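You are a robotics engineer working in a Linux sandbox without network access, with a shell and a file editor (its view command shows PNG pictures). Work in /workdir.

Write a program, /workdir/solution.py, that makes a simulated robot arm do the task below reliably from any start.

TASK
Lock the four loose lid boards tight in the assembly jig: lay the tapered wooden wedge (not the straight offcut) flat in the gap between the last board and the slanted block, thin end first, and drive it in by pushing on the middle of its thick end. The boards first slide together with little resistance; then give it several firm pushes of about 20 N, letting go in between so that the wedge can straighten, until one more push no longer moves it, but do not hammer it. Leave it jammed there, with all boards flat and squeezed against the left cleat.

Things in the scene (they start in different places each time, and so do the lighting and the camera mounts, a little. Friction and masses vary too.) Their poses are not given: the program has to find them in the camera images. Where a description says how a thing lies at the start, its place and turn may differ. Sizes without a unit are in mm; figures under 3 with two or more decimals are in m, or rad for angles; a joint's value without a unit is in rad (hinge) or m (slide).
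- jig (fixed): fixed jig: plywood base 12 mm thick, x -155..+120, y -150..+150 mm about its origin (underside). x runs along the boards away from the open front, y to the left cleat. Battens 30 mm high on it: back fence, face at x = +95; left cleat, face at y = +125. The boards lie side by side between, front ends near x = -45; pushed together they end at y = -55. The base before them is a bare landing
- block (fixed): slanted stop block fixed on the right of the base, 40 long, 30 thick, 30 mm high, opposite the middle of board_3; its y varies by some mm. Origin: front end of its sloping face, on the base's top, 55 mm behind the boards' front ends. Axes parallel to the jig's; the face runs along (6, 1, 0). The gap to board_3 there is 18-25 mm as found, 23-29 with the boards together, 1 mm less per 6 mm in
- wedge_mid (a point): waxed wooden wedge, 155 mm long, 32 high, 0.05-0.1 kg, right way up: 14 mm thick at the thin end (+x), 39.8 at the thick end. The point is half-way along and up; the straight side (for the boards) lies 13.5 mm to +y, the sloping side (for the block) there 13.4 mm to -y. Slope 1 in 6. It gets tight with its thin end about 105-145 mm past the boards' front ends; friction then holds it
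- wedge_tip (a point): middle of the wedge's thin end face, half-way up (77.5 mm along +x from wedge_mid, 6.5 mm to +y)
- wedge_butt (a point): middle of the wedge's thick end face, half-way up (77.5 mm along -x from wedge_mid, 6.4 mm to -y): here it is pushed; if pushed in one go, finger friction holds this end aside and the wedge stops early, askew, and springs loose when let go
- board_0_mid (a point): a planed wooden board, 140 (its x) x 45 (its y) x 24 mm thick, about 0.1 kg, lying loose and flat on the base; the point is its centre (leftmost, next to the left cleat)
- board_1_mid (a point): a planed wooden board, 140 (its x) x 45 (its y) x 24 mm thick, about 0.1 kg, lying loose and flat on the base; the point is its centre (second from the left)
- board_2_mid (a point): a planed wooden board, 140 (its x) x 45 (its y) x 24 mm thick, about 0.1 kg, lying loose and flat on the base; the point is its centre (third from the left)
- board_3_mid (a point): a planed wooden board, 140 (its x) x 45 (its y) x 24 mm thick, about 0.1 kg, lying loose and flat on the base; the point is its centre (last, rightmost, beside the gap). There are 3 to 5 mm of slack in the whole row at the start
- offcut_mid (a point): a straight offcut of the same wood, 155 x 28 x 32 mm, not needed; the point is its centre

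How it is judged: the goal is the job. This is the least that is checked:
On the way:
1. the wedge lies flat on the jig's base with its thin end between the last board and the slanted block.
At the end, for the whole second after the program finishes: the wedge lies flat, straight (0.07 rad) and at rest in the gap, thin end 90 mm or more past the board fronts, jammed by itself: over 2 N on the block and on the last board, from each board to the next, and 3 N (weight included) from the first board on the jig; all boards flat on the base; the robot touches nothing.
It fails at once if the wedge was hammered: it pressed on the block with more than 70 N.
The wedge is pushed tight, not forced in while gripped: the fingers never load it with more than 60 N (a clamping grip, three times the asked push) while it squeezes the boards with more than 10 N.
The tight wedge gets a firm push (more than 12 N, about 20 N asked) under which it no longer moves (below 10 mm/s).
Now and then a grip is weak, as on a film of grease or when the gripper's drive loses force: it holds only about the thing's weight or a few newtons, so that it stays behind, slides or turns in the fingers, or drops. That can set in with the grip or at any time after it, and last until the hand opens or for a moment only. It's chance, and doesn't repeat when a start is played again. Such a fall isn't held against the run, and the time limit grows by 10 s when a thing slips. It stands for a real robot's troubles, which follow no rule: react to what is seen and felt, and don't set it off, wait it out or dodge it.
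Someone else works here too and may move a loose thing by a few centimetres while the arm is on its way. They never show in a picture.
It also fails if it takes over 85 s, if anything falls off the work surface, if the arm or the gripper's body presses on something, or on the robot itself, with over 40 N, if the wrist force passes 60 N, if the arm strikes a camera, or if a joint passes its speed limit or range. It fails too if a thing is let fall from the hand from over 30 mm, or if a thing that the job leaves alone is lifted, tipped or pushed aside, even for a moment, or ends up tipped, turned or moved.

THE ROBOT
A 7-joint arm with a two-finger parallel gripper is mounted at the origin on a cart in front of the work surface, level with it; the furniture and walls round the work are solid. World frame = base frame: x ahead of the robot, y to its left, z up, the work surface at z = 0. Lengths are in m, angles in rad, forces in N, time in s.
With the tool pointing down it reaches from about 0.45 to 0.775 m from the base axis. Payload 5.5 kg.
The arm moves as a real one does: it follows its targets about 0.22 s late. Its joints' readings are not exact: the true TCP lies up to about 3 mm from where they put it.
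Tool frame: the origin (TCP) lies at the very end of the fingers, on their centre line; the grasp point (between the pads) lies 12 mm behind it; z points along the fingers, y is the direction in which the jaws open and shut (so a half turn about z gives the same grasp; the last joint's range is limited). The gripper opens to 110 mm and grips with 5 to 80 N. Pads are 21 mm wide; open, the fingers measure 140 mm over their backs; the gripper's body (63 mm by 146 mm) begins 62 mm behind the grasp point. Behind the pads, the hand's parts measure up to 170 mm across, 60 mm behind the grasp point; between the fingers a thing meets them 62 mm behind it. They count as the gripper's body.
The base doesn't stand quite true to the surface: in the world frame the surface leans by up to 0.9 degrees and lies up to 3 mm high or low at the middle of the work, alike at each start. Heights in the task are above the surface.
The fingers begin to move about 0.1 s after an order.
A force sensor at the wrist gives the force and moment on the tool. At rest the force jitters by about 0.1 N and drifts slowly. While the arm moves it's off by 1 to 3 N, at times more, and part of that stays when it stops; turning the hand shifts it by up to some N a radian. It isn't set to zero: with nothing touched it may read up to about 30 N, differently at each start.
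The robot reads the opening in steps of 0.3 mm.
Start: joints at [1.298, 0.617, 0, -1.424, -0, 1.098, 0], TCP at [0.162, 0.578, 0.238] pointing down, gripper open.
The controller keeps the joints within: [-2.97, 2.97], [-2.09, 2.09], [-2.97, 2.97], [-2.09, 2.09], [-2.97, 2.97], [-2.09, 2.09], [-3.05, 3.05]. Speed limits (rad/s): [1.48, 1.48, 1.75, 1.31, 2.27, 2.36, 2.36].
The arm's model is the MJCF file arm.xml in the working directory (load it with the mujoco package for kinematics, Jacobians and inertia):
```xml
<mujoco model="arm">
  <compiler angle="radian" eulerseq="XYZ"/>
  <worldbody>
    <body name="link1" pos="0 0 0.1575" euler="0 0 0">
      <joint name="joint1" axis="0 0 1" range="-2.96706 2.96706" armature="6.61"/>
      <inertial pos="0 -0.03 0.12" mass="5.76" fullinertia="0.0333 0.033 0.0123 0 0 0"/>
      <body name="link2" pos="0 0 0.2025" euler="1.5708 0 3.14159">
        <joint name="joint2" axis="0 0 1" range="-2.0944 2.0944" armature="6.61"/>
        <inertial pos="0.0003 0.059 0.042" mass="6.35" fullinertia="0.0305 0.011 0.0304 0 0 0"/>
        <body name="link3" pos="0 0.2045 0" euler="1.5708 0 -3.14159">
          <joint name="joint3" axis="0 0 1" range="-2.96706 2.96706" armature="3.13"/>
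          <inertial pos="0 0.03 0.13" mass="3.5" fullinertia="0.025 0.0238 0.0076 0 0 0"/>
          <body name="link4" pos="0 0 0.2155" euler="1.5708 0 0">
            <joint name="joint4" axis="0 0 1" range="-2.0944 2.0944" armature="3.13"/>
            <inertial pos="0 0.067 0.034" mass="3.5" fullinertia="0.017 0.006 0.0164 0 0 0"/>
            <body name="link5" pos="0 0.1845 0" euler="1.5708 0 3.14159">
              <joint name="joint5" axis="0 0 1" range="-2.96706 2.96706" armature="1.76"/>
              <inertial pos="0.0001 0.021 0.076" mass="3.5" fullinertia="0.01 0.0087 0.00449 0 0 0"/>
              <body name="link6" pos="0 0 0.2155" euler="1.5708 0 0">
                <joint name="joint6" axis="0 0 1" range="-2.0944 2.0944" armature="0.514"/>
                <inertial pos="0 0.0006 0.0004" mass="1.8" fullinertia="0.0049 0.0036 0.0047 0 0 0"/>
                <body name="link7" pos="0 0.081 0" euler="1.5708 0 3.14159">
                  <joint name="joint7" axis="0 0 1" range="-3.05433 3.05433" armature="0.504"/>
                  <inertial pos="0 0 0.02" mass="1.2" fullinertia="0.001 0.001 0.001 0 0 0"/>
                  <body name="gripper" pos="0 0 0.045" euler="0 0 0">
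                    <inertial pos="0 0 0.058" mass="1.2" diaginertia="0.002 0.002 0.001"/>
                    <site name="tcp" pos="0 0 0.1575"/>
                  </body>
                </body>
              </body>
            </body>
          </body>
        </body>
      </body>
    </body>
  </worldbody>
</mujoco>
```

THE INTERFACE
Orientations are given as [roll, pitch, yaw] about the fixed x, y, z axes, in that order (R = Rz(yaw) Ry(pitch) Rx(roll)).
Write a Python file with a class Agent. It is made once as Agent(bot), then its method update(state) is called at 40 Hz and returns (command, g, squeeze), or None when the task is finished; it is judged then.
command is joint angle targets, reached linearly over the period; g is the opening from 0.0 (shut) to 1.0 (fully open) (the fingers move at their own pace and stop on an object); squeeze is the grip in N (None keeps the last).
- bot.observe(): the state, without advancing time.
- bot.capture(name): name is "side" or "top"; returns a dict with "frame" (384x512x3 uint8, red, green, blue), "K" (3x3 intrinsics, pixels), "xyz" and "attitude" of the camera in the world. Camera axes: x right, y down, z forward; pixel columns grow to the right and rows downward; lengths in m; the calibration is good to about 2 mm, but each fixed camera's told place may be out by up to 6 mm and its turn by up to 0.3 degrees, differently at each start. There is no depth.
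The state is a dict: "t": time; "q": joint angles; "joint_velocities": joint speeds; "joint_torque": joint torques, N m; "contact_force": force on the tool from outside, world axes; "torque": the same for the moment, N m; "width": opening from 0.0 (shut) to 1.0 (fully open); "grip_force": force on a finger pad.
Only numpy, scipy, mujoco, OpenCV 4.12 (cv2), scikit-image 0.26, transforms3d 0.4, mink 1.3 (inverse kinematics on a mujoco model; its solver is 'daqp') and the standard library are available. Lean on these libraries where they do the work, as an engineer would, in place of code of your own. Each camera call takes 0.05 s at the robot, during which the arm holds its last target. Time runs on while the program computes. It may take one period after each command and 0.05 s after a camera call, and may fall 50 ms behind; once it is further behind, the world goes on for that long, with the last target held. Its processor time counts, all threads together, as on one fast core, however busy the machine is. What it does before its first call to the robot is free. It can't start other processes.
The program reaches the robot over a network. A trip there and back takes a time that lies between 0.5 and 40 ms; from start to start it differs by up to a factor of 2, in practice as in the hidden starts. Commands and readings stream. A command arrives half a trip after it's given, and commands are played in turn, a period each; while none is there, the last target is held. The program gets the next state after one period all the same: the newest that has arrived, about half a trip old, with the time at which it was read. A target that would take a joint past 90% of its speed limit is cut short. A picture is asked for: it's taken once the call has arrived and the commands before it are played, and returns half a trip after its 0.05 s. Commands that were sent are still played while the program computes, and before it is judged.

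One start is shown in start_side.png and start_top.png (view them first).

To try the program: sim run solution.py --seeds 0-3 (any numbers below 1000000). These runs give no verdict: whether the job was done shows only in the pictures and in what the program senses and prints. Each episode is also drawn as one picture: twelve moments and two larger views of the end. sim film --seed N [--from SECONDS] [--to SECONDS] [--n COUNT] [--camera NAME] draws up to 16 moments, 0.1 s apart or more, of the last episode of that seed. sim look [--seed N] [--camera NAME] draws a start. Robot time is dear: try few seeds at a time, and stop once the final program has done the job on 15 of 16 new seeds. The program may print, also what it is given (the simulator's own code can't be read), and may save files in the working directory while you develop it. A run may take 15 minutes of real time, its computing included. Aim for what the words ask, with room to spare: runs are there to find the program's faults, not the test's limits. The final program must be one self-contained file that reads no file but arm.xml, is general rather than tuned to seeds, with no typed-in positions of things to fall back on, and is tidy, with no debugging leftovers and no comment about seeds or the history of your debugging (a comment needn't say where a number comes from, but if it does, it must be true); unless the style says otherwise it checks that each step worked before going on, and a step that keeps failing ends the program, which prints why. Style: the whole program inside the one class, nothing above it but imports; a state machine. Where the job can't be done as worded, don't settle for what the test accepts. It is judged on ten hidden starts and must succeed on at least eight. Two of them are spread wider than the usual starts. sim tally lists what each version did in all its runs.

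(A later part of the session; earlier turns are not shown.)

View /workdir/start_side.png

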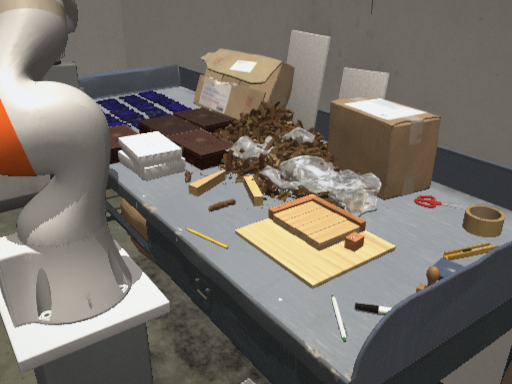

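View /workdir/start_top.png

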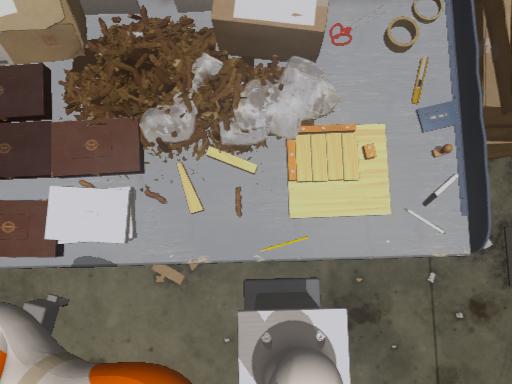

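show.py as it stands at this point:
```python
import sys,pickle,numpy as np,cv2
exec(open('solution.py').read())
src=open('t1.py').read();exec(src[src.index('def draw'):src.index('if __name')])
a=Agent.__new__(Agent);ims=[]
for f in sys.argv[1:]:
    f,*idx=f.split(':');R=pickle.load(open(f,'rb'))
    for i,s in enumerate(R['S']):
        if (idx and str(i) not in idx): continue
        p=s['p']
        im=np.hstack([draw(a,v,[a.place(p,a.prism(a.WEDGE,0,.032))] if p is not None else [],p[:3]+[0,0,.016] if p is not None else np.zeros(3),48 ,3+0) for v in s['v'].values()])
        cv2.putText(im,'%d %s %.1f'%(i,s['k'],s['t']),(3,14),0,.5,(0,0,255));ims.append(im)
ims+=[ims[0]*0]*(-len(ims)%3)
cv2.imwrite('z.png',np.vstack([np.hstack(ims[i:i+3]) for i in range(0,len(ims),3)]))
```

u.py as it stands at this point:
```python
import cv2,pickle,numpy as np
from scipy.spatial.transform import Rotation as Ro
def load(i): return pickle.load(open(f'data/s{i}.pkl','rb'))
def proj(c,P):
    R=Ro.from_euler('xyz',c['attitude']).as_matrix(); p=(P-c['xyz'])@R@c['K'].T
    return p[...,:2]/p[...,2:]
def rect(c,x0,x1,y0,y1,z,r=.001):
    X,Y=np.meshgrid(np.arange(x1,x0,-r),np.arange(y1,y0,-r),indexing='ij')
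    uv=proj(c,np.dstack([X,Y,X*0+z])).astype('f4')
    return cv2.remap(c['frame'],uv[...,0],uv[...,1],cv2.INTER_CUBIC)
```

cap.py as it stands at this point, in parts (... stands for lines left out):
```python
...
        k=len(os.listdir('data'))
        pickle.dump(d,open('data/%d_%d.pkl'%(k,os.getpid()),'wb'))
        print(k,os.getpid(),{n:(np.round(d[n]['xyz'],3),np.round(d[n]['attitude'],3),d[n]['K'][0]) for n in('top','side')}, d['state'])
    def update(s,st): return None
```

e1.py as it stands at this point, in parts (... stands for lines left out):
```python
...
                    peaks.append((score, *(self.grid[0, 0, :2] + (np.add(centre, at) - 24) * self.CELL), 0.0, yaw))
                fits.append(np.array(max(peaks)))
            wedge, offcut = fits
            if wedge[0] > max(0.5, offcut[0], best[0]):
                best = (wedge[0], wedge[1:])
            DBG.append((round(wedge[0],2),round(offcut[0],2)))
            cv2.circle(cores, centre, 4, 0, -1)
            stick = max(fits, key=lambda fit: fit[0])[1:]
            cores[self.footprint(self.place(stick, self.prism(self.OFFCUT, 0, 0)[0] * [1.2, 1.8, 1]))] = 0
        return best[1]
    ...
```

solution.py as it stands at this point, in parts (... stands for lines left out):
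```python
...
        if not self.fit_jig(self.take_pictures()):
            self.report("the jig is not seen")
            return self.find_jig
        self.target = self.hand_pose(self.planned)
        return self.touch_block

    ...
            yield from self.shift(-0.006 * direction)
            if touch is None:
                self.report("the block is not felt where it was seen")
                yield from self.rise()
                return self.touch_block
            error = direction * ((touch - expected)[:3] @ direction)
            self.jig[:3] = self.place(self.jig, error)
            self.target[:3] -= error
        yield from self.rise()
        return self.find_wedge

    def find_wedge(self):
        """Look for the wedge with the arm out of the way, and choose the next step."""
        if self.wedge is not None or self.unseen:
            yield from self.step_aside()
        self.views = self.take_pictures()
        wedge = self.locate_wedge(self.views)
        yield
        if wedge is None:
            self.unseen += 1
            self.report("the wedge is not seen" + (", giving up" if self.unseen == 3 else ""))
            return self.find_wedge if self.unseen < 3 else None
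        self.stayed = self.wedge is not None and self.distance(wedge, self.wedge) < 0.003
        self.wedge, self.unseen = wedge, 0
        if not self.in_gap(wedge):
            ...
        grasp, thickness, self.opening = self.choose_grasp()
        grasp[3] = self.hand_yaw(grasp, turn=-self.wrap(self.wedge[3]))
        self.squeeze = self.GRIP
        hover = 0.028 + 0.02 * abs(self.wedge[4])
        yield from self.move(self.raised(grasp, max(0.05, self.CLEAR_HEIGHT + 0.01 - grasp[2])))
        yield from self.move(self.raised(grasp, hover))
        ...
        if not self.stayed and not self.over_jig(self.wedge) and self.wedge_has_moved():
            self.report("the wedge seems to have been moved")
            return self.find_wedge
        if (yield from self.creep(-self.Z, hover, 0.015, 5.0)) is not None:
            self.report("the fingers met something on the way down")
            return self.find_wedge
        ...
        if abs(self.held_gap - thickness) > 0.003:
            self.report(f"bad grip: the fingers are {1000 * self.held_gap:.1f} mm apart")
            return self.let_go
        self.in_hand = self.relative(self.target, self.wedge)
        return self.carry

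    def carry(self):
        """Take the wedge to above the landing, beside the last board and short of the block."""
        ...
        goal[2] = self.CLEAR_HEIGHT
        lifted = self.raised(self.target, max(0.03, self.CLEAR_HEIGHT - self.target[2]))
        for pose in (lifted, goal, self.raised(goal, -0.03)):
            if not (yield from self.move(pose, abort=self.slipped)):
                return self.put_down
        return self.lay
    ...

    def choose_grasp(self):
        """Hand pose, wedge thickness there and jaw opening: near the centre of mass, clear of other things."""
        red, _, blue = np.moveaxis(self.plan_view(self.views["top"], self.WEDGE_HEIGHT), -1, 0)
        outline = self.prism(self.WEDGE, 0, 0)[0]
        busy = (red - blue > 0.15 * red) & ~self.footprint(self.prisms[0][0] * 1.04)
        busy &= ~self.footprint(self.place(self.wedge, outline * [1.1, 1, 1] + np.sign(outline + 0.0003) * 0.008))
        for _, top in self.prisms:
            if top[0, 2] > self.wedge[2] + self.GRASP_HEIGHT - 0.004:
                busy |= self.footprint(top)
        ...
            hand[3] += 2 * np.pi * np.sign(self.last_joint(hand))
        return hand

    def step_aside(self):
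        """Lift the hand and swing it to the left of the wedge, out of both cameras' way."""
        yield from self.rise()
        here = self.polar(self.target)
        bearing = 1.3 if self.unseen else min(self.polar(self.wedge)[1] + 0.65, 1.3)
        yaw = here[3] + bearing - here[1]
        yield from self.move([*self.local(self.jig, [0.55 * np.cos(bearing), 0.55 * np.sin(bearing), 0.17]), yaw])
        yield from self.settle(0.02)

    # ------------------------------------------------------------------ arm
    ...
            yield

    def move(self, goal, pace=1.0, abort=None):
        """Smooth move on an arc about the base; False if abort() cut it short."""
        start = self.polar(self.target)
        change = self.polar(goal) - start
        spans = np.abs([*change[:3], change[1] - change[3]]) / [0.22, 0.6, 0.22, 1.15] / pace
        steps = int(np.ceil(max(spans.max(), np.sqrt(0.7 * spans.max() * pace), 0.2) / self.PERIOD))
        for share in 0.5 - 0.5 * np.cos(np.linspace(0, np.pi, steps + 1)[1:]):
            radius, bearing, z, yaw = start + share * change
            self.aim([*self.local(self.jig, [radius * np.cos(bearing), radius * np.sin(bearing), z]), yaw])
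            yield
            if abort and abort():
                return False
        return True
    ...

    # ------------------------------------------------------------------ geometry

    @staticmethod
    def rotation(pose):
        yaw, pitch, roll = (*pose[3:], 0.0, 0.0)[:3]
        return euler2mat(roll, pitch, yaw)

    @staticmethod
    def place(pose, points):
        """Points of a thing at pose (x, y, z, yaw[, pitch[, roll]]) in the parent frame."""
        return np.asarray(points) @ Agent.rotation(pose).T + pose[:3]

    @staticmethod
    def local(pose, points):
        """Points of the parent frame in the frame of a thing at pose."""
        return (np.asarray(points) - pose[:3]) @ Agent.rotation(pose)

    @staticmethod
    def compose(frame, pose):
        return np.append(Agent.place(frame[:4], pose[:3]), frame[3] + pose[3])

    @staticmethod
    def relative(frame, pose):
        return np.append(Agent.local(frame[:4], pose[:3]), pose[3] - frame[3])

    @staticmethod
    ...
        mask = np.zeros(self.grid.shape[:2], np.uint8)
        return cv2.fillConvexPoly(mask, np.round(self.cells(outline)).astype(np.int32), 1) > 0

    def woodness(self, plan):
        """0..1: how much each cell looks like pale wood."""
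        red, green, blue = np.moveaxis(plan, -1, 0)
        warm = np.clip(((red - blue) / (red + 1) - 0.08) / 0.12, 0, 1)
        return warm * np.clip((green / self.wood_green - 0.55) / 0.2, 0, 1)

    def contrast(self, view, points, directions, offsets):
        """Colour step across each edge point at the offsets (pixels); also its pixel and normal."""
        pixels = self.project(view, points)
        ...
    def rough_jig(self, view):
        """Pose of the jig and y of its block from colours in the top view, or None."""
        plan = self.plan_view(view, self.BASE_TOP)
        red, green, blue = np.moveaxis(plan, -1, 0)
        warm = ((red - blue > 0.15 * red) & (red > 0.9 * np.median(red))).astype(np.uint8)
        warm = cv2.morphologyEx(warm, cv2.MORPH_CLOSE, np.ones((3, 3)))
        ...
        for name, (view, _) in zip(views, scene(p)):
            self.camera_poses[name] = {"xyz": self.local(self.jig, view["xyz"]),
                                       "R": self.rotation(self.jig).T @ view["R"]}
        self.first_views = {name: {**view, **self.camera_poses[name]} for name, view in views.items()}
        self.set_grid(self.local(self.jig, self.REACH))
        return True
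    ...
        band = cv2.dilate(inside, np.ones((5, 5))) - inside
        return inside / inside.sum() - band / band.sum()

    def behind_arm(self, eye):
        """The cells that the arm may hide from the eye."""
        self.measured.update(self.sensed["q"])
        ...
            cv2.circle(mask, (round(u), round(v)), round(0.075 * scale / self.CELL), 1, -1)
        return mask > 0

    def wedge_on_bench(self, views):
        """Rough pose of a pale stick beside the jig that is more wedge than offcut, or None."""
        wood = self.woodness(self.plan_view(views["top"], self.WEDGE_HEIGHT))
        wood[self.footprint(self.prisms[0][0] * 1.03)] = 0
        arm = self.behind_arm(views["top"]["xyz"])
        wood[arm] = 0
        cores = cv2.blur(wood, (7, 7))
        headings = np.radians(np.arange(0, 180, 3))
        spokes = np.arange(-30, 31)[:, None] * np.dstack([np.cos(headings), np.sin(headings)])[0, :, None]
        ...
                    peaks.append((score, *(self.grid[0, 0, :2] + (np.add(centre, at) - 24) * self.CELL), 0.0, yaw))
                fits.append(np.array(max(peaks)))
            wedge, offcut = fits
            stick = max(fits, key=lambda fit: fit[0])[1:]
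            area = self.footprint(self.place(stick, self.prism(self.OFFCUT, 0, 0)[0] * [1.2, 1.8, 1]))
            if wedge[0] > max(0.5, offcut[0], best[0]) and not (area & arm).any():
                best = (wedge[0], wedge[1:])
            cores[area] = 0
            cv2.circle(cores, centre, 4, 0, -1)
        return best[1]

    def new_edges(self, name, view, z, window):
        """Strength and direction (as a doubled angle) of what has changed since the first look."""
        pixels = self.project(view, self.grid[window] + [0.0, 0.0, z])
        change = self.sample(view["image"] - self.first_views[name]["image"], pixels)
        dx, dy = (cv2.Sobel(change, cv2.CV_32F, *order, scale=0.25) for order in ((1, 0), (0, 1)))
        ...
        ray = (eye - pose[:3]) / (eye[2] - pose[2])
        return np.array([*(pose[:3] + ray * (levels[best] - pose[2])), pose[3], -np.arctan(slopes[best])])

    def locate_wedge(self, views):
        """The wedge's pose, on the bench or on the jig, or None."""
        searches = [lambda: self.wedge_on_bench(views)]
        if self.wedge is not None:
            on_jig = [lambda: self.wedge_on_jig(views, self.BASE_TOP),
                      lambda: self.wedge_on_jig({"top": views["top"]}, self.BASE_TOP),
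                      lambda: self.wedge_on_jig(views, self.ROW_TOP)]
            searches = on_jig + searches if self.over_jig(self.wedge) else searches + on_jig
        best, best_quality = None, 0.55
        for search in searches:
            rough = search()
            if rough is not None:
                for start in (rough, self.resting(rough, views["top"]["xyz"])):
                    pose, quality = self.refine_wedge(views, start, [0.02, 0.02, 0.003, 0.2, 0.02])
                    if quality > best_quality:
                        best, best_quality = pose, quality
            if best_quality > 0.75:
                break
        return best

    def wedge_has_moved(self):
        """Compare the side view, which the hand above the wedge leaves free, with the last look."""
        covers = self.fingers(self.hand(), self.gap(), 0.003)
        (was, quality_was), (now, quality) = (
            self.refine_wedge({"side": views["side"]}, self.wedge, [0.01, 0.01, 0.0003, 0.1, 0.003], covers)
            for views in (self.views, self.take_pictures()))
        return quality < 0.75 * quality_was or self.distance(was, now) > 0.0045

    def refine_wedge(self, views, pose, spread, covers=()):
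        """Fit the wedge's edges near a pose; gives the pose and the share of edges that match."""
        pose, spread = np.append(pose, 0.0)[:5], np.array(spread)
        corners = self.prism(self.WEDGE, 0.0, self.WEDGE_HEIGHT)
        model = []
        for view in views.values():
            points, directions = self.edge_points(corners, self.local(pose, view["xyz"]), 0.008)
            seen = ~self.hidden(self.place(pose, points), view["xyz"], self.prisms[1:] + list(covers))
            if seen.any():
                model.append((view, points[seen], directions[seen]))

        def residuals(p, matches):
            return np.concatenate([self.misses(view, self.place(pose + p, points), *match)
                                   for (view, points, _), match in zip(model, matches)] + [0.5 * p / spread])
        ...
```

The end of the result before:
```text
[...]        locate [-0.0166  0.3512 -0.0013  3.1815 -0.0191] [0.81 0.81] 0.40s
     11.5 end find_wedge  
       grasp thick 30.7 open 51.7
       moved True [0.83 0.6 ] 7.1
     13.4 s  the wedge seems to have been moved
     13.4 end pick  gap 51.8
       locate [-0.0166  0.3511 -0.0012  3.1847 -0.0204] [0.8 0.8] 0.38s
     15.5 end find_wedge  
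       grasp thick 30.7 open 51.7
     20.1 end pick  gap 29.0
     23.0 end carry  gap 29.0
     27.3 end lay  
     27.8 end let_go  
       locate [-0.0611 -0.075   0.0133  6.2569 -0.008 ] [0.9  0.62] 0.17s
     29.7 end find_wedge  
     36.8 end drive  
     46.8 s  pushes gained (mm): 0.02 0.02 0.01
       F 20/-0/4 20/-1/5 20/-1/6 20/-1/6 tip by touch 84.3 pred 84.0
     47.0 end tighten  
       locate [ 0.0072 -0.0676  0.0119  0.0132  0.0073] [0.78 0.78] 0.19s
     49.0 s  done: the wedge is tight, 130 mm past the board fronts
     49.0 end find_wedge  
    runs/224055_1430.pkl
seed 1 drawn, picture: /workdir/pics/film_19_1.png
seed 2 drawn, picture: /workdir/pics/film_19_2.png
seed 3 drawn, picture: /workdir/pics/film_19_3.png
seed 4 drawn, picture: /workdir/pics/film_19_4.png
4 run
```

```bash
cd /workdir; python - <<'E'
d=open('dbg.part').read()
d=d.replace("if r is None or (st['t']>84 and not s.F):\n            s.F=[1];n='runs/%d_%d.pkl'%(time.time()%1e6,os.getpid());print(n)\n            pickle","if r is None: s.dump()\n        return r\n    def dump(s):\n            if not s.F: s.F='runs/%d_%d.pkl'%(time.time()%1e6,os.getpid());print(s.F)\n            n=s.F\n            pickle").replace("open(n,'wb'))\n        return r","open(n,'wb'))").replace("s.keep('loc',v,p);","s.keep('loc',v,p,None,s.wedge);s.dump();")
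open('dbg.part','w').write(d)
E
cat solution.py dbg.part > dev.py; sed 's/    def update(s,st):/    def update(s,st):\n        if st["t"]>30.5: s.dump(); return None/' dev.py > dev2.py; sim run dev2.py --seeds 2 | grep -E "runs|locate"; python show.py $(ls -t runs/*|head -1) runs/224054_1429.pkl:0:1 runs/224055_1430.pkl:0:1:3:4
```

View /workdir/z.png

```text
       locate [-0.0269  0.3108 -0.0016  5.1029  0.001 ] [0.91 0.91] 0.60s
    runs/224097_1509.pkl
       locate [ 0.0266  0.1398  0.006  -0.0157 -0.0067] [0.52 0.52 0.61 0.5  0.44 0.54] 0.90s
```

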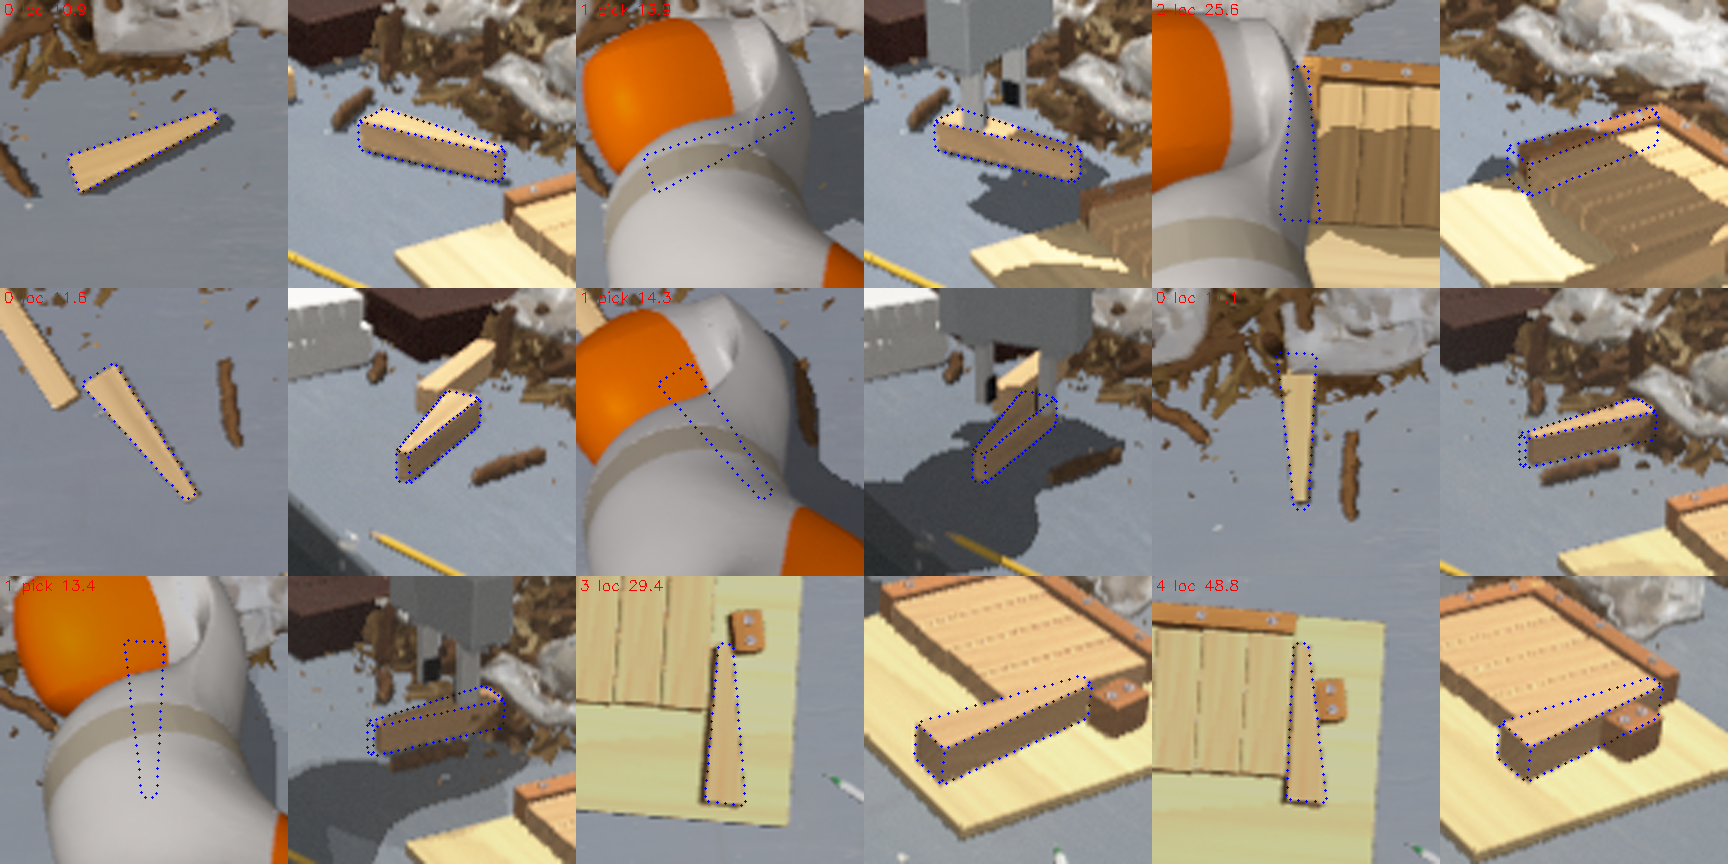

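```bash
cd /workdir; python - <<'E'
import pickle,numpy as np,cv2
from u import *
R=pickle.load(open('runs/224097_1509.pkl','rb'))
im=R['S'][2]['v']['top']['image']
def wood(p,g0):
    r,g,b=np.moveaxis(p.astype('f4')+1,-1,0)
    warm=np.clip(((r-b)/r-.08)/.12,0,1)
    bright=np.clip((g/g0-.55)/.2,0,1)
    pale=np.clip((g/r-.72)/.05,0,1)*np.clip((b/r-.42)/.06,0,1)*np.clip((g/g0-.33)/.1,0,1)
    return warm*bright,warm*np.maximum(bright,pale)
rows=[]
for I in (im,load(11)['top']['frame'],load(4)['top']['frame'],load(1)['top']['frame']):
    I=I[90:260,120:430];a,b=wood(I,185)
    rows.append(np.hstack([I[...,::-1]]+[np.dstack([x*255]*3).astype('u1') for x in(a,b)]))
cv2.imwrite('z.png',cv2.resize(np.vstack(rows),None,fx=2,fy=2))
print(im[190,320:380:6])
E
```

View /workdir/z.png

```text
[[141 120  83]
 [141 119  84]
 [142 119  84]
 [144 122  85]
 [144 122  85]
 [223 197 146]
 [132 103  67]
 [133 104  68]
 [138 116  81]
 [175 150 106]]
```

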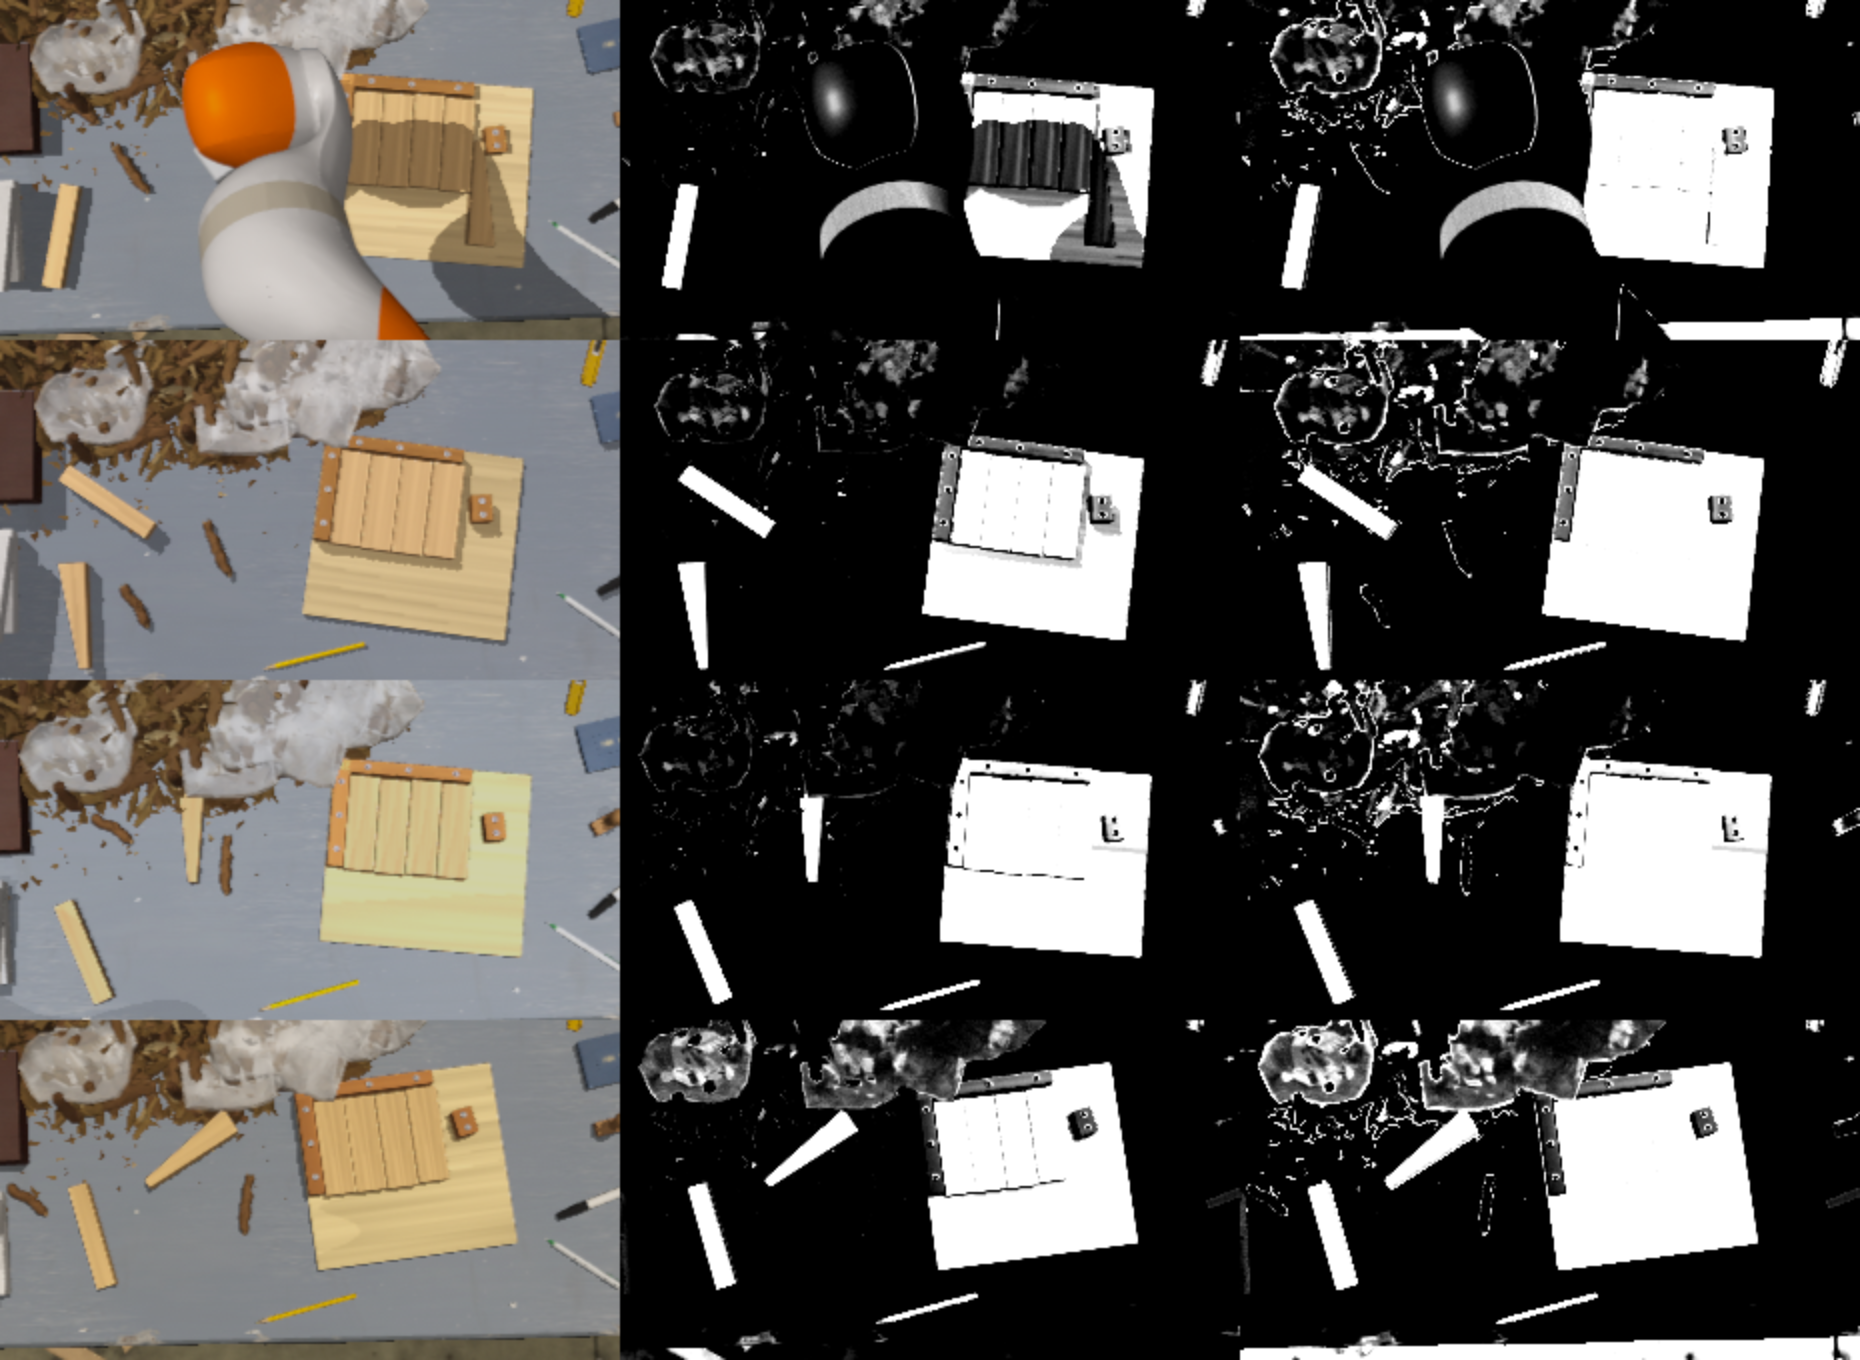

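```bash
cd /workdir; cat > ed.py <<'E'
s=open('solution.py').read()
def rep(a,b):
    global s
    assert s.count(a)==1,(s.count(a),a)
    s=s.replace(a,b)
def between(a,b,new):
    global s
    i=s.index(a);j=s.index(b,i);s=s[:i]+new+s[j:]
def save(): open('solution.py','w').write(s)
E
python - <<'E'
exec(open('ed.py').read())
between("    def woodness","    def contrast",'''    @staticmethod
    def warmth(image):
        """Red over blue: about 0.35 on wood, 0 on the bench, whether lit or in shadow."""
        return (image[..., 0] - image[..., 2]) / (image[..., 0] + 5)

    def woodness(self, plan, shaded):
        """0..1: how much each cell looks like pale wood, in the light or also in shadow."""
        def ramp(value, low, high):
            return np.clip((value - low) / (high - low), 0, 1)

        red, green, blue = np.moveaxis(plan + 1, -1, 0)
        pale = ramp(green / self.wood_green, 0.55, 0.75)
        if shaded:
            pale = np.maximum(pale, ramp(green / red, 0.72, 0.77) * ramp(blue / red, 0.42, 0.48)
                              * ramp(green / self.wood_green, 0.33, 0.43))
        return pale * ramp(self.warmth(plan), 0.16, 0.26)

''')
rep('''        red, green, blue = np.moveaxis(plan, -1, 0)
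        warm = ((red - blue > 0.15 * red) & (red > 0.9 * np.median(red))).astype(np.uint8)''','''        red, green, _ = np.moveaxis(plan, -1, 0)
        warm = ((self.warmth(plan) > 0.21) & (red > 0.9 * np.median(red))).astype(np.uint8)''')
between("    def behind_arm","    def wedge_on_bench","")
rep('''        arm = self.behind_arm(views["top"]["xyz"])
        wood[arm] = 0
''','')
rep("def wedge_on_bench(self, views)","def wedge_on_bench(self, views, shaded)")
rep('self.woodness(self.plan_view(views["top"], self.WEDGE_HEIGHT))','self.woodness(self.plan_view(views["top"], self.WEDGE_HEIGHT), shaded)')
between("            stick = max(fits","            cv2.circle(cores",'''            if wedge[0] > max(0.5, offcut[0], best[0]):
                best = (wedge[0], wedge[1:])
            stick = max(fits, key=lambda fit: fit[0])[1:]
            cores[self.footprint(self.place(stick, self.prism(self.OFFCUT, 0, 0)[0] * [1.2, 1.8, 1]))] = 0
''')
between("    def locate_wedge","    def refine_wedge",'''    def locate_wedge(self, views):
        """The wedge's pose, on the bench or on the jig, or None."""
        searches = [lambda: self.wedge_on_bench(views, False), lambda: self.wedge_on_bench(views, True)]
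        if self.wedge is not None:
            on_jig = [lambda: self.wedge_on_jig(views, self.BASE_TOP),
                      lambda: self.wedge_on_jig({"top": views["top"]}, self.BASE_TOP),
                      lambda: self.wedge_on_jig(views, self.ROW_TOP),
                      lambda: self.wedge[:4]]
            searches = on_jig + searches if self.over_jig(self.wedge) else searches + on_jig
        eye = views["top"]["xyz"]
        best, best_quality = None, 0.6
        for search in searches:
            rough = search()
            if rough is None:
                continue
            for start in (rough, self.resting(rough, eye)):
                pose, quality = self.refine_wedge(views, start)
                if quality > best_quality and pose[2] > self.resting(pose, eye)[2] - 0.01:
                    best, best_quality = pose, quality
            if best_quality > 0.75:
                break
        return best

    def wedge_has_moved(self):
        """With the hand above the wedge: has the side view round it changed since the last look?"""
        view = self.take_pictures()["side"]

        def outline(corners):
            hull = cv2.convexHull(np.round(self.project(view, corners.reshape(-1, 3))).astype(np.int32))
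            return cv2.fillConvexPoly(np.zeros(view["image"].shape[:2], np.uint8), hull, 1)

        hand = self.hand()
        body = self.place(hand, self.prism([(-0.04, -0.085), (0.04, -0.085), (0.04, 0.085), (-0.04, 0.085)], 0.07, 0.3))
        covered = sum(outline(part) for part in (body, *self.fingers(hand, self.gap(), 0.0)))
        near = outline(self.place(self.wedge, self.prism(self.WEDGE, 0.0, self.WEDGE_HEIGHT)))
        watched = cv2.dilate(near, np.ones((15, 15))) > cv2.dilate(covered, np.ones((7, 7)))
        change = np.abs(cv2.blur(self.warmth(view["image"]) - self.warmth(self.views["side"]["image"]), (3, 3)))
        return np.count_nonzero(change[watched] > 0.25) > 15

''')
rep("def refine_wedge(self, views, pose, spread, covers=()):","def refine_wedge(self, views, pose):")
rep("np.array(spread)\n","np.array([0.02, 0.02, 0.003, 0.2, 0.02])\n")
rep("self.prisms[1:] + list(covers)","self.prisms[1:]")
rep('''        red, _, blue = np.moveaxis(self.plan_view(self.views["top"], self.WEDGE_HEIGHT), -1, 0)
        outline = self.prism(self.WEDGE, 0, 0)[0]
        busy = (red - blue > 0.15 * red) & ~self.footprint(self.prisms[0][0] * 1.04)
        busy &= ~self.footprint(self.place(self.wedge, outline * [1.1, 1, 1] + np.sign(outline + 0.0003) * 0.008))
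''','''        busy = self.warmth(self.plan_view(self.views["top"], self.WEDGE_HEIGHT)) > 0.2
        itself = self.footprint(self.place(self.wedge, self.prism(self.WEDGE, 0, 0)[0]))
        busy &= ~self.footprint(self.prisms[0][0] * 1.04) & (cv2.dilate(np.uint8(itself), np.ones((7, 7))) == 0)
''')
between("    def step_aside","    # ---",'''    def step_aside(self):
        """Go back to the start: out of the cameras' way, with the shadows of the first pictures."""
        yield from self.rise()
        yaw = self.target[3] + self.polar(self.home)[1] - self.polar(self.target)[1]
        yield from self.move(np.append(self.home[:3], yaw))
        yield from self.settle(0.02)

''')
rep("self.target = self.hand_pose(self.planned)","self.home = self.hand_pose(self.planned)\n        self.target = self.home.copy()")
rep('''        if self.wedge is not None or self.unseen:
            yield from self.step_aside()
''','''        yield from self.step_aside()
''')
rep('''        yield from self.rise()
        return self.find_wedge

    def find_wedge''','''        return self.find_wedge

    def find_wedge''')
rep("hover = 0.028 + 0.02 * abs(self.wedge[4])","hover = 0.025 + 0.02 * abs(self.wedge[4]) + 0.005 * self.over_jig(self.wedge)")
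rep("hover, 0.015, 5.0","hover, 0.009, self.TOUCH")
rep("        self.in_hand = self.relative(self.target, self.wedge)\n","        self.in_hand = self.relative(self.target, self.wedge)\n        self.in_hand[:2] += (self.held_gap - thickness) / self.SLOPE * self.rotation(self.in_hand)[:2, 0]\n")
rep("[0.22, 0.6, 0.22, 1.15]","[0.22, 0.7, 0.22, 1.15]")
rep("self.move(pose, abort=self.slipped)","self.move(pose, 0.85, self.slipped)")
rep('''            radius, bearing, z, yaw = start + share * change
''','''            radius, bearing, z, yaw = start + share * change
            if abs(change[1]) > 0.1:
                z += abs(change[2]) * share * (1 - share)
''')
rep('"""Smooth move on an arc about the base; False','"""Smooth move on an arc about the base, keeping high on long swings; False')
save()
d=open('dbg.part').read()
d=d.replace("print('   moved',r,np.round(s.Q,2),np.round(1e3*s.distance(*s.P[-2:]),1))","print('   moved',r,CNT[-1])")
d=d.replace("Base=Agent","Base=Agent\nCNT=[]")
open('dbg.part','w').write(d)
E
cat > mk.sh <<'E'
(sed 's/return np.count_nonzero(change\[watched\] > 0.25) > 15/CNT.append(np.count_nonzero(change[watched] > 0.25)); return CNT[-1]>15/' solution.py; cat dbg.part) > dev.py
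E
sh mk.sh
sed -i 's/        print(k.*//; s#data/%d_%d#data/n%d_%d#' cap.py; sim run cap.py --seeds 100-127 >/dev/null
cat > t3.py <<'E'
import glob,time
exec(open('dev.py').read())
src=open('t1.py').read();exec(src[src.index('class Bot'):src.index('if __name')])
Bot.observe=lambda s:s.d['state']
ims=[]
for f in sorted(glob.glob('data/[sn]*.pkl')):
    a=Agent(Bot(pickle.load(open(f,'rb'))));a.keep=lambda *k:0;a.dump=lambda:0
    ok=a.fit_jig(a.take_pictures());V=a.take_pictures();a.views=V
    w=a.warmth(a.plan_view(V['top'],.012))[a.footprint(a.prisms[0][0]*.9)]
    print(f[5:9],ok,a.jig,round(a.block_y,4),np.percentile(w,[3,50]).round(2),end='')
    p=a.wedge=a.locate_wedge(V)
    g,th,op=Base.choose_grasp(a)
    ims.append(draw(a,V['top'],[a.place(p,a.prism(a.WEDGE,0,.032))]+[x*[1,1,0]+[0,0,.03] +np.array([0,.001])[:,None,None]*[0,0,1] for x in a.fingers(g,op,0)],p[:3]+[0,0,.016],40,3))
cv2.imwrite('z.png',np.vstack([np.hstack(ims[i:i+8]) for i in range(0,40,8)]))
# moved check on saved hover pictures
for f in glob.glob('runs/*.pkl'):
    R=pickle.load(open(f,'rb'));a.__dict__.update({k:R[k] for k in('jig','prisms')})
    fl=lambda v:{n:{**x,'image':x['image'].astype('f4')} for n,x in v.items()}
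    for s0,s1 in zip(R['S'],R['S'][1:]):
        if s1['k']=='pick' and not a.over_jig(s0['p']):
            a.views=fl(s0['v']);a.wedge=s0['p'];a.take_pictures=lambda:fl(s1['v']);a.hand=lambda:s1['hand'];a.gap=lambda:s1['gap']
            Base.wedge_has_moved(a);c=CNT[-1]
            a.views['side']['image']=R['first_views']['side']['image'];Base.wedge_has_moved(a);print(f,c,'vs first picture',CNT[-1])
E
OMP_NUM_THREADS=1 python t3.py
```

View /workdir/z.png

```text
n13_ True [ 0.5614 -0.0978 -0.0038  0.0238 -0.0045  0.0073] -0.0788 [0.32 0.35]   locate [-0.1521  0.3748  0.0003  5.2556 -0.0065] [0.95 0.95] 0.80s
n14_ True [ 0.5736 -0.1689 -0.0046 -0.0508 -0.0008  0.0036] -0.081 [0.31 0.35]   locate [-0.101   0.3444 -0.0002  5.8811 -0.0078] [0.94 0.94] 0.58s
n15_ True [ 0.5829 -0.1237 -0.0059 -0.1162  0.0018  0.0065] -0.0795 [0.12 0.36]   locate [-0.0124  0.3104 -0.0018  4.381   0.0055] [0.85 0.85] 0.53s
n16_ True [ 0.5991 -0.1745 -0.0012  0.0965  0.0002  0.0105] -0.0829 [0.24 0.3 ]   locate [-0.0796  0.5351  0.0008  4.9985  0.0031] [0.98 0.98] 0.60s
n17_ True [ 0.5807 -0.1064 -0.0038 -0.0963  0.004   0.0058] -0.0788 [0.06 0.35]   locate [-0.1677  0.3576  0.0001  5.5027 -0.0068] [0.98 0.98] 0.58s
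n18_ True [ 0.5878 -0.066  -0.0061 -0.0027 -0.0032 -0.0034] -0.0807 [0.06 0.32]   locate [-0.0979  0.2864  0.0074  5.439   0.0117] [0.98 0.98] 0.45s
n19_ True [ 0.5681 -0.1797 -0.0054 -0.0045 -0.0024  0.0099] -0.0813 [0.31 0.37]   locate [-0.0084  0.456  -0.0006  1.4082  0.002 ] [0.92 0.92] 0.46s
n20_ True [ 0.5743 -0.1237 -0.0033  0.0617 -0.0044  0.0053] -0.083 [0.27 0.36]   locate [-0.043   0.3137 -0.001   2.1056  0.0048] [0.89 0.89] 0.58s
n21_ True [ 0.5892 -0.1182 -0.0005 -0.0388  0.0004  0.0087] -0.0821 [0.06 0.36]   locate [-0.0894  0.3103  0.0004  2.6618  0.0112] [0.98 0.98] 0.44s
n22_ True [ 0.5831 -0.1328 -0.0004  0.0001 -0.0003 -0.0002] -0.0791 [0.25 0.41]   locate [-0.0523  0.4133  0.0025  4.6713 -0.0012] [0.95 0.95] 0.44s
n23_ True [ 0.5762 -0.0907 -0.0037 -0.0399 -0.0009  0.0094] -0.0817 [0.06 0.36]   locate [ 0.0432  0.3394 -0.0005  1.4559  0.0066] [0.91 0.91] 0.45s
n24_ True [ 0.558  -0.1653 -0.0015  0.0483 -0.0004  0.0069] -0.0822 [0.38 0.43]   locate [-0.0533  0.4052 -0.0002  1.7372 -0.0059] [0.94 0.94] 0.58s
n25_ True [ 0.5652 -0.0912 -0.0008 -0.1221 -0.0011  0.012 ] -0.0785 [0.23 0.36]   locate [-0.0729  0.4046 -0.001   2.0265  0.0003] [0.95 0.95] 0.59s
n26_ True [ 0.5752 -0.1633 -0.0017  0.0301 -0.0012  0.0121] -0.0782 [0.28 0.33]   locate [-0.0024  0.3663  0.0002  0.9702 -0.0081] [1. 1.] 0.58s
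n27_ True [ 0.5483 -0.1306 -0.0035  0.0573  0.0001  0.0048] -0.0805 [0.29 0.36]   locate [-0.0547  0.4488 -0.0025  0.6526 -0.007 ] [0.98 0.98] 0.58s
n28_ True [ 0.5675 -0.012  -0.0012  0.0837 -0.002   0.0089] -0.0826 [0.04 0.33]   locate [-0.1394  0.3209 -0.0001  5.9389  0.002 ] [0.98 0.98] 0.58s
n29_ True [ 0.5642 -0.0849 -0.0017  0.1182 -0.0067  0.0076] -0.0808 [0.27 0.35]   locate [-0.0997  0.2855 -0.0005  4.969  -0.0054] [0.98 0.98] 0.57s
n30_ True [ 0.5909 -0.0802 -0.0013 -0.0716  0.0003  0.0117] -0.0821 [0.05 0.35]   locate [-0.141   0.355  -0.0001  1.558  -0.007 ] [0.96 0.96] 0.44s
n31_ True [ 0.5764 -0.1615 -0.0038 -0.0341 -0.0046  0.0179] -0.0821 [0.34 0.37]   locate [-0.07    0.3233 -0.0022  3.4593 -0.0111] [0.99 0.99] 0.44s
n32_ True [ 0.5905 -0.0978 -0.0012 -0.0935  0.0015  0.0087] -0.0821 [0.03 0.32]   locate [-0.1032  0.3845  0.0017  5.6001 -0.0014] [0.97 0.97] 0.56s
n33_ True [ 0.5841 -0.1838 -0.006   0.0436 -0.0032  0.0064] -0.0808 [0.26 0.33]   locate [-0.1096  0.4805 -0.0015  3.3071 -0.0006] [0.98 0.98] 0.56s
n34_ True [ 0.5632 -0.1583 -0.0023 -0.0736 -0.0017  0.0079] -0.0806 [0.32 0.36]   locate [-0.0696  0.3971 -0.0024  0.046   0.0081] [0.98 0.98] 0.57s
n35_ True [ 0.5811 -0.1549 -0.0032  0.0257 -0.0028  0.0069] -0.0773 [0.3  0.32]   locate [-0.0362  0.4188 -0.0019  3.6884 -0.0002] [1. 1.] 0.57s
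n36_ True [ 0.579  -0.1544 -0.0008 -0.0791  0.0025  0.011 ] -0.0787 [0.34 0.4 ]   locate [-0.0149  0.3099  0.0011  5.0319 -0.0044] [0.96 0.96] 0.57s
n37_ True [ 0.5635 -0.1262 -0.0058  0.0653 -0.0019  0.0089] -0.0777 [0.32 0.34]   locate [ 0.0635  0.3863 -0.0022  4.0635 -0.0105] [0.97 0.97] 0.58s
n38_ True [ 0.562  -0.1337 -0.0006  0.1294 -0.0048  0.008 ] -0.0822 [0.29 0.35]   locate [ 0.0308  0.3876 -0.0028 -0.1791  0.0035] [0.9 0.9] 0.58s
n39_ True [ 0.5702 -0.1417 -0.0009 -0.0824 -0.001   0.0103] -0.0783 [0.29 0.36]   locate [ 0.0033  0.373  -0.0014  5.3187 -0.002 ] [0.95 0.95] 0.45s
n40_ True [ 0.5559 -0.0698 -0.0024  0.1094 -0.0035  0.0026] -0.0798 [0.34 0.36]   locate [ 0.0319  0.4027 -0.001   1.6706 -0.0006] [0.98 0.98] 0.58s
s0.p True [ 0.5811 -0.1505 -0.0031 -0.1258  0.0027  0.0126] -0.0777 [0.32 0.34]   locate [-0.0557  0.4443 -0.0022  1.0116  0.0014] [0.98 0.98] 0.56s
s1.p True [ 0.5686 -0.129  -0.005   0.1172 -0.0033  0.0069] -0.0815 [0.36 0.39]   locate [ 0.0447  0.3152 -0.0008  2.0172 -0.0013] [0.96 0.96] 0.58s
s10. True [ 0.576  -0.1417 -0.0032 -0.0888 -0.0011  0.0135] -0.0824 [0.32 0.35]   locate [-0.1678  0.4734 -0.0018  3.5693 -0.0031] [0.98 0.98] 0.45s
s11. True [ 0.534  -0.1314 -0.0011 -0.1173 -0.0019  0.004 ] -0.0789 [0.33 0.38]   locate [-0.1986  0.4777 -0.0022  3.33    0.0011] [0.97 0.97] 0.58s
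s2.p True [ 0.5443 -0.1599 -0.0013 -0.1046 -0.0053  0.0129] -0.0788 [0.31 0.38]   locate [-0.0444  0.3179 -0.0016  5.1016 -0.0023] [0.95 0.95] 0.59s
s3.p True [ 0.6217 -0.2225 -0.0037  0.0218 -0.0019  0.002 ] -0.0814 [0.33 0.35]   locate [-0.132   0.4257 -0.0014  3.6779 -0.0004] [0.99 0.99] 0.59s
s4.p True [ 0.5577 -0.1658 -0.0059 -0.1065  0.0009  0.0125] -0.0814 [0.2 0.3]   locate [-0.0139  0.3518 -0.0014  3.1743 -0.0191] [0.82 0.82] 0.46s
s5.p True [ 0.5855 -0.0936 -0.0021 -0.0543  0.0005  0.0107] -0.0811 [0.06 0.34]   locate [-0.2033  0.4433 -0.0003  0.4056  0.0023] [0.99 0.99] 0.32s
s6.p True [ 0.5548 -0.1422 -0.0015 -0.0325 -0.0039  0.0096] -0.0801 [0.25 0.32]   locate [-0.0513  0.3852 -0.004   0.5883  0.022 ] [0.95 0.95] 0.44s
s7.p True [ 0.5791 -0.0801 -0.0023 -0.0688 -0.0004  0.006 ] -0.077 [0.06 0.34]   locate [-0.215   0.4172  0.0005  2.9828 -0.0007] [0.99 0.99] 0.32s
s8.p True [ 0.5588 -0.132  -0.0026  0.0753  0.0012  0.0059] -0.0815 [0.27 0.32]   locate [-0.0215  0.5087 -0.0027  3.0233  0.0048] [0.96 0.96] 0.45s
s9.p True [ 0.5539 -0.0653 -0.0021  0.0718 -0.0004  0.0085] -0.0771 [0.23 0.35]   locate [ 0.0206  0.2849 -0.0002  2.3173  0.0031] [0.96 0.96] 0.58s
runs/224046_1427.pkl 0 vs first picture 0
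runs/224097_1509.pkl 0 vs first picture 271
runs/223858_1298.pkl 0 vs first picture 0
runs/224054_1429.pkl 0 vs first picture 374
runs/223846_1299.pkl 0 vs first picture 0
runs/224055_1430.pkl 0 vs first picture 0
```

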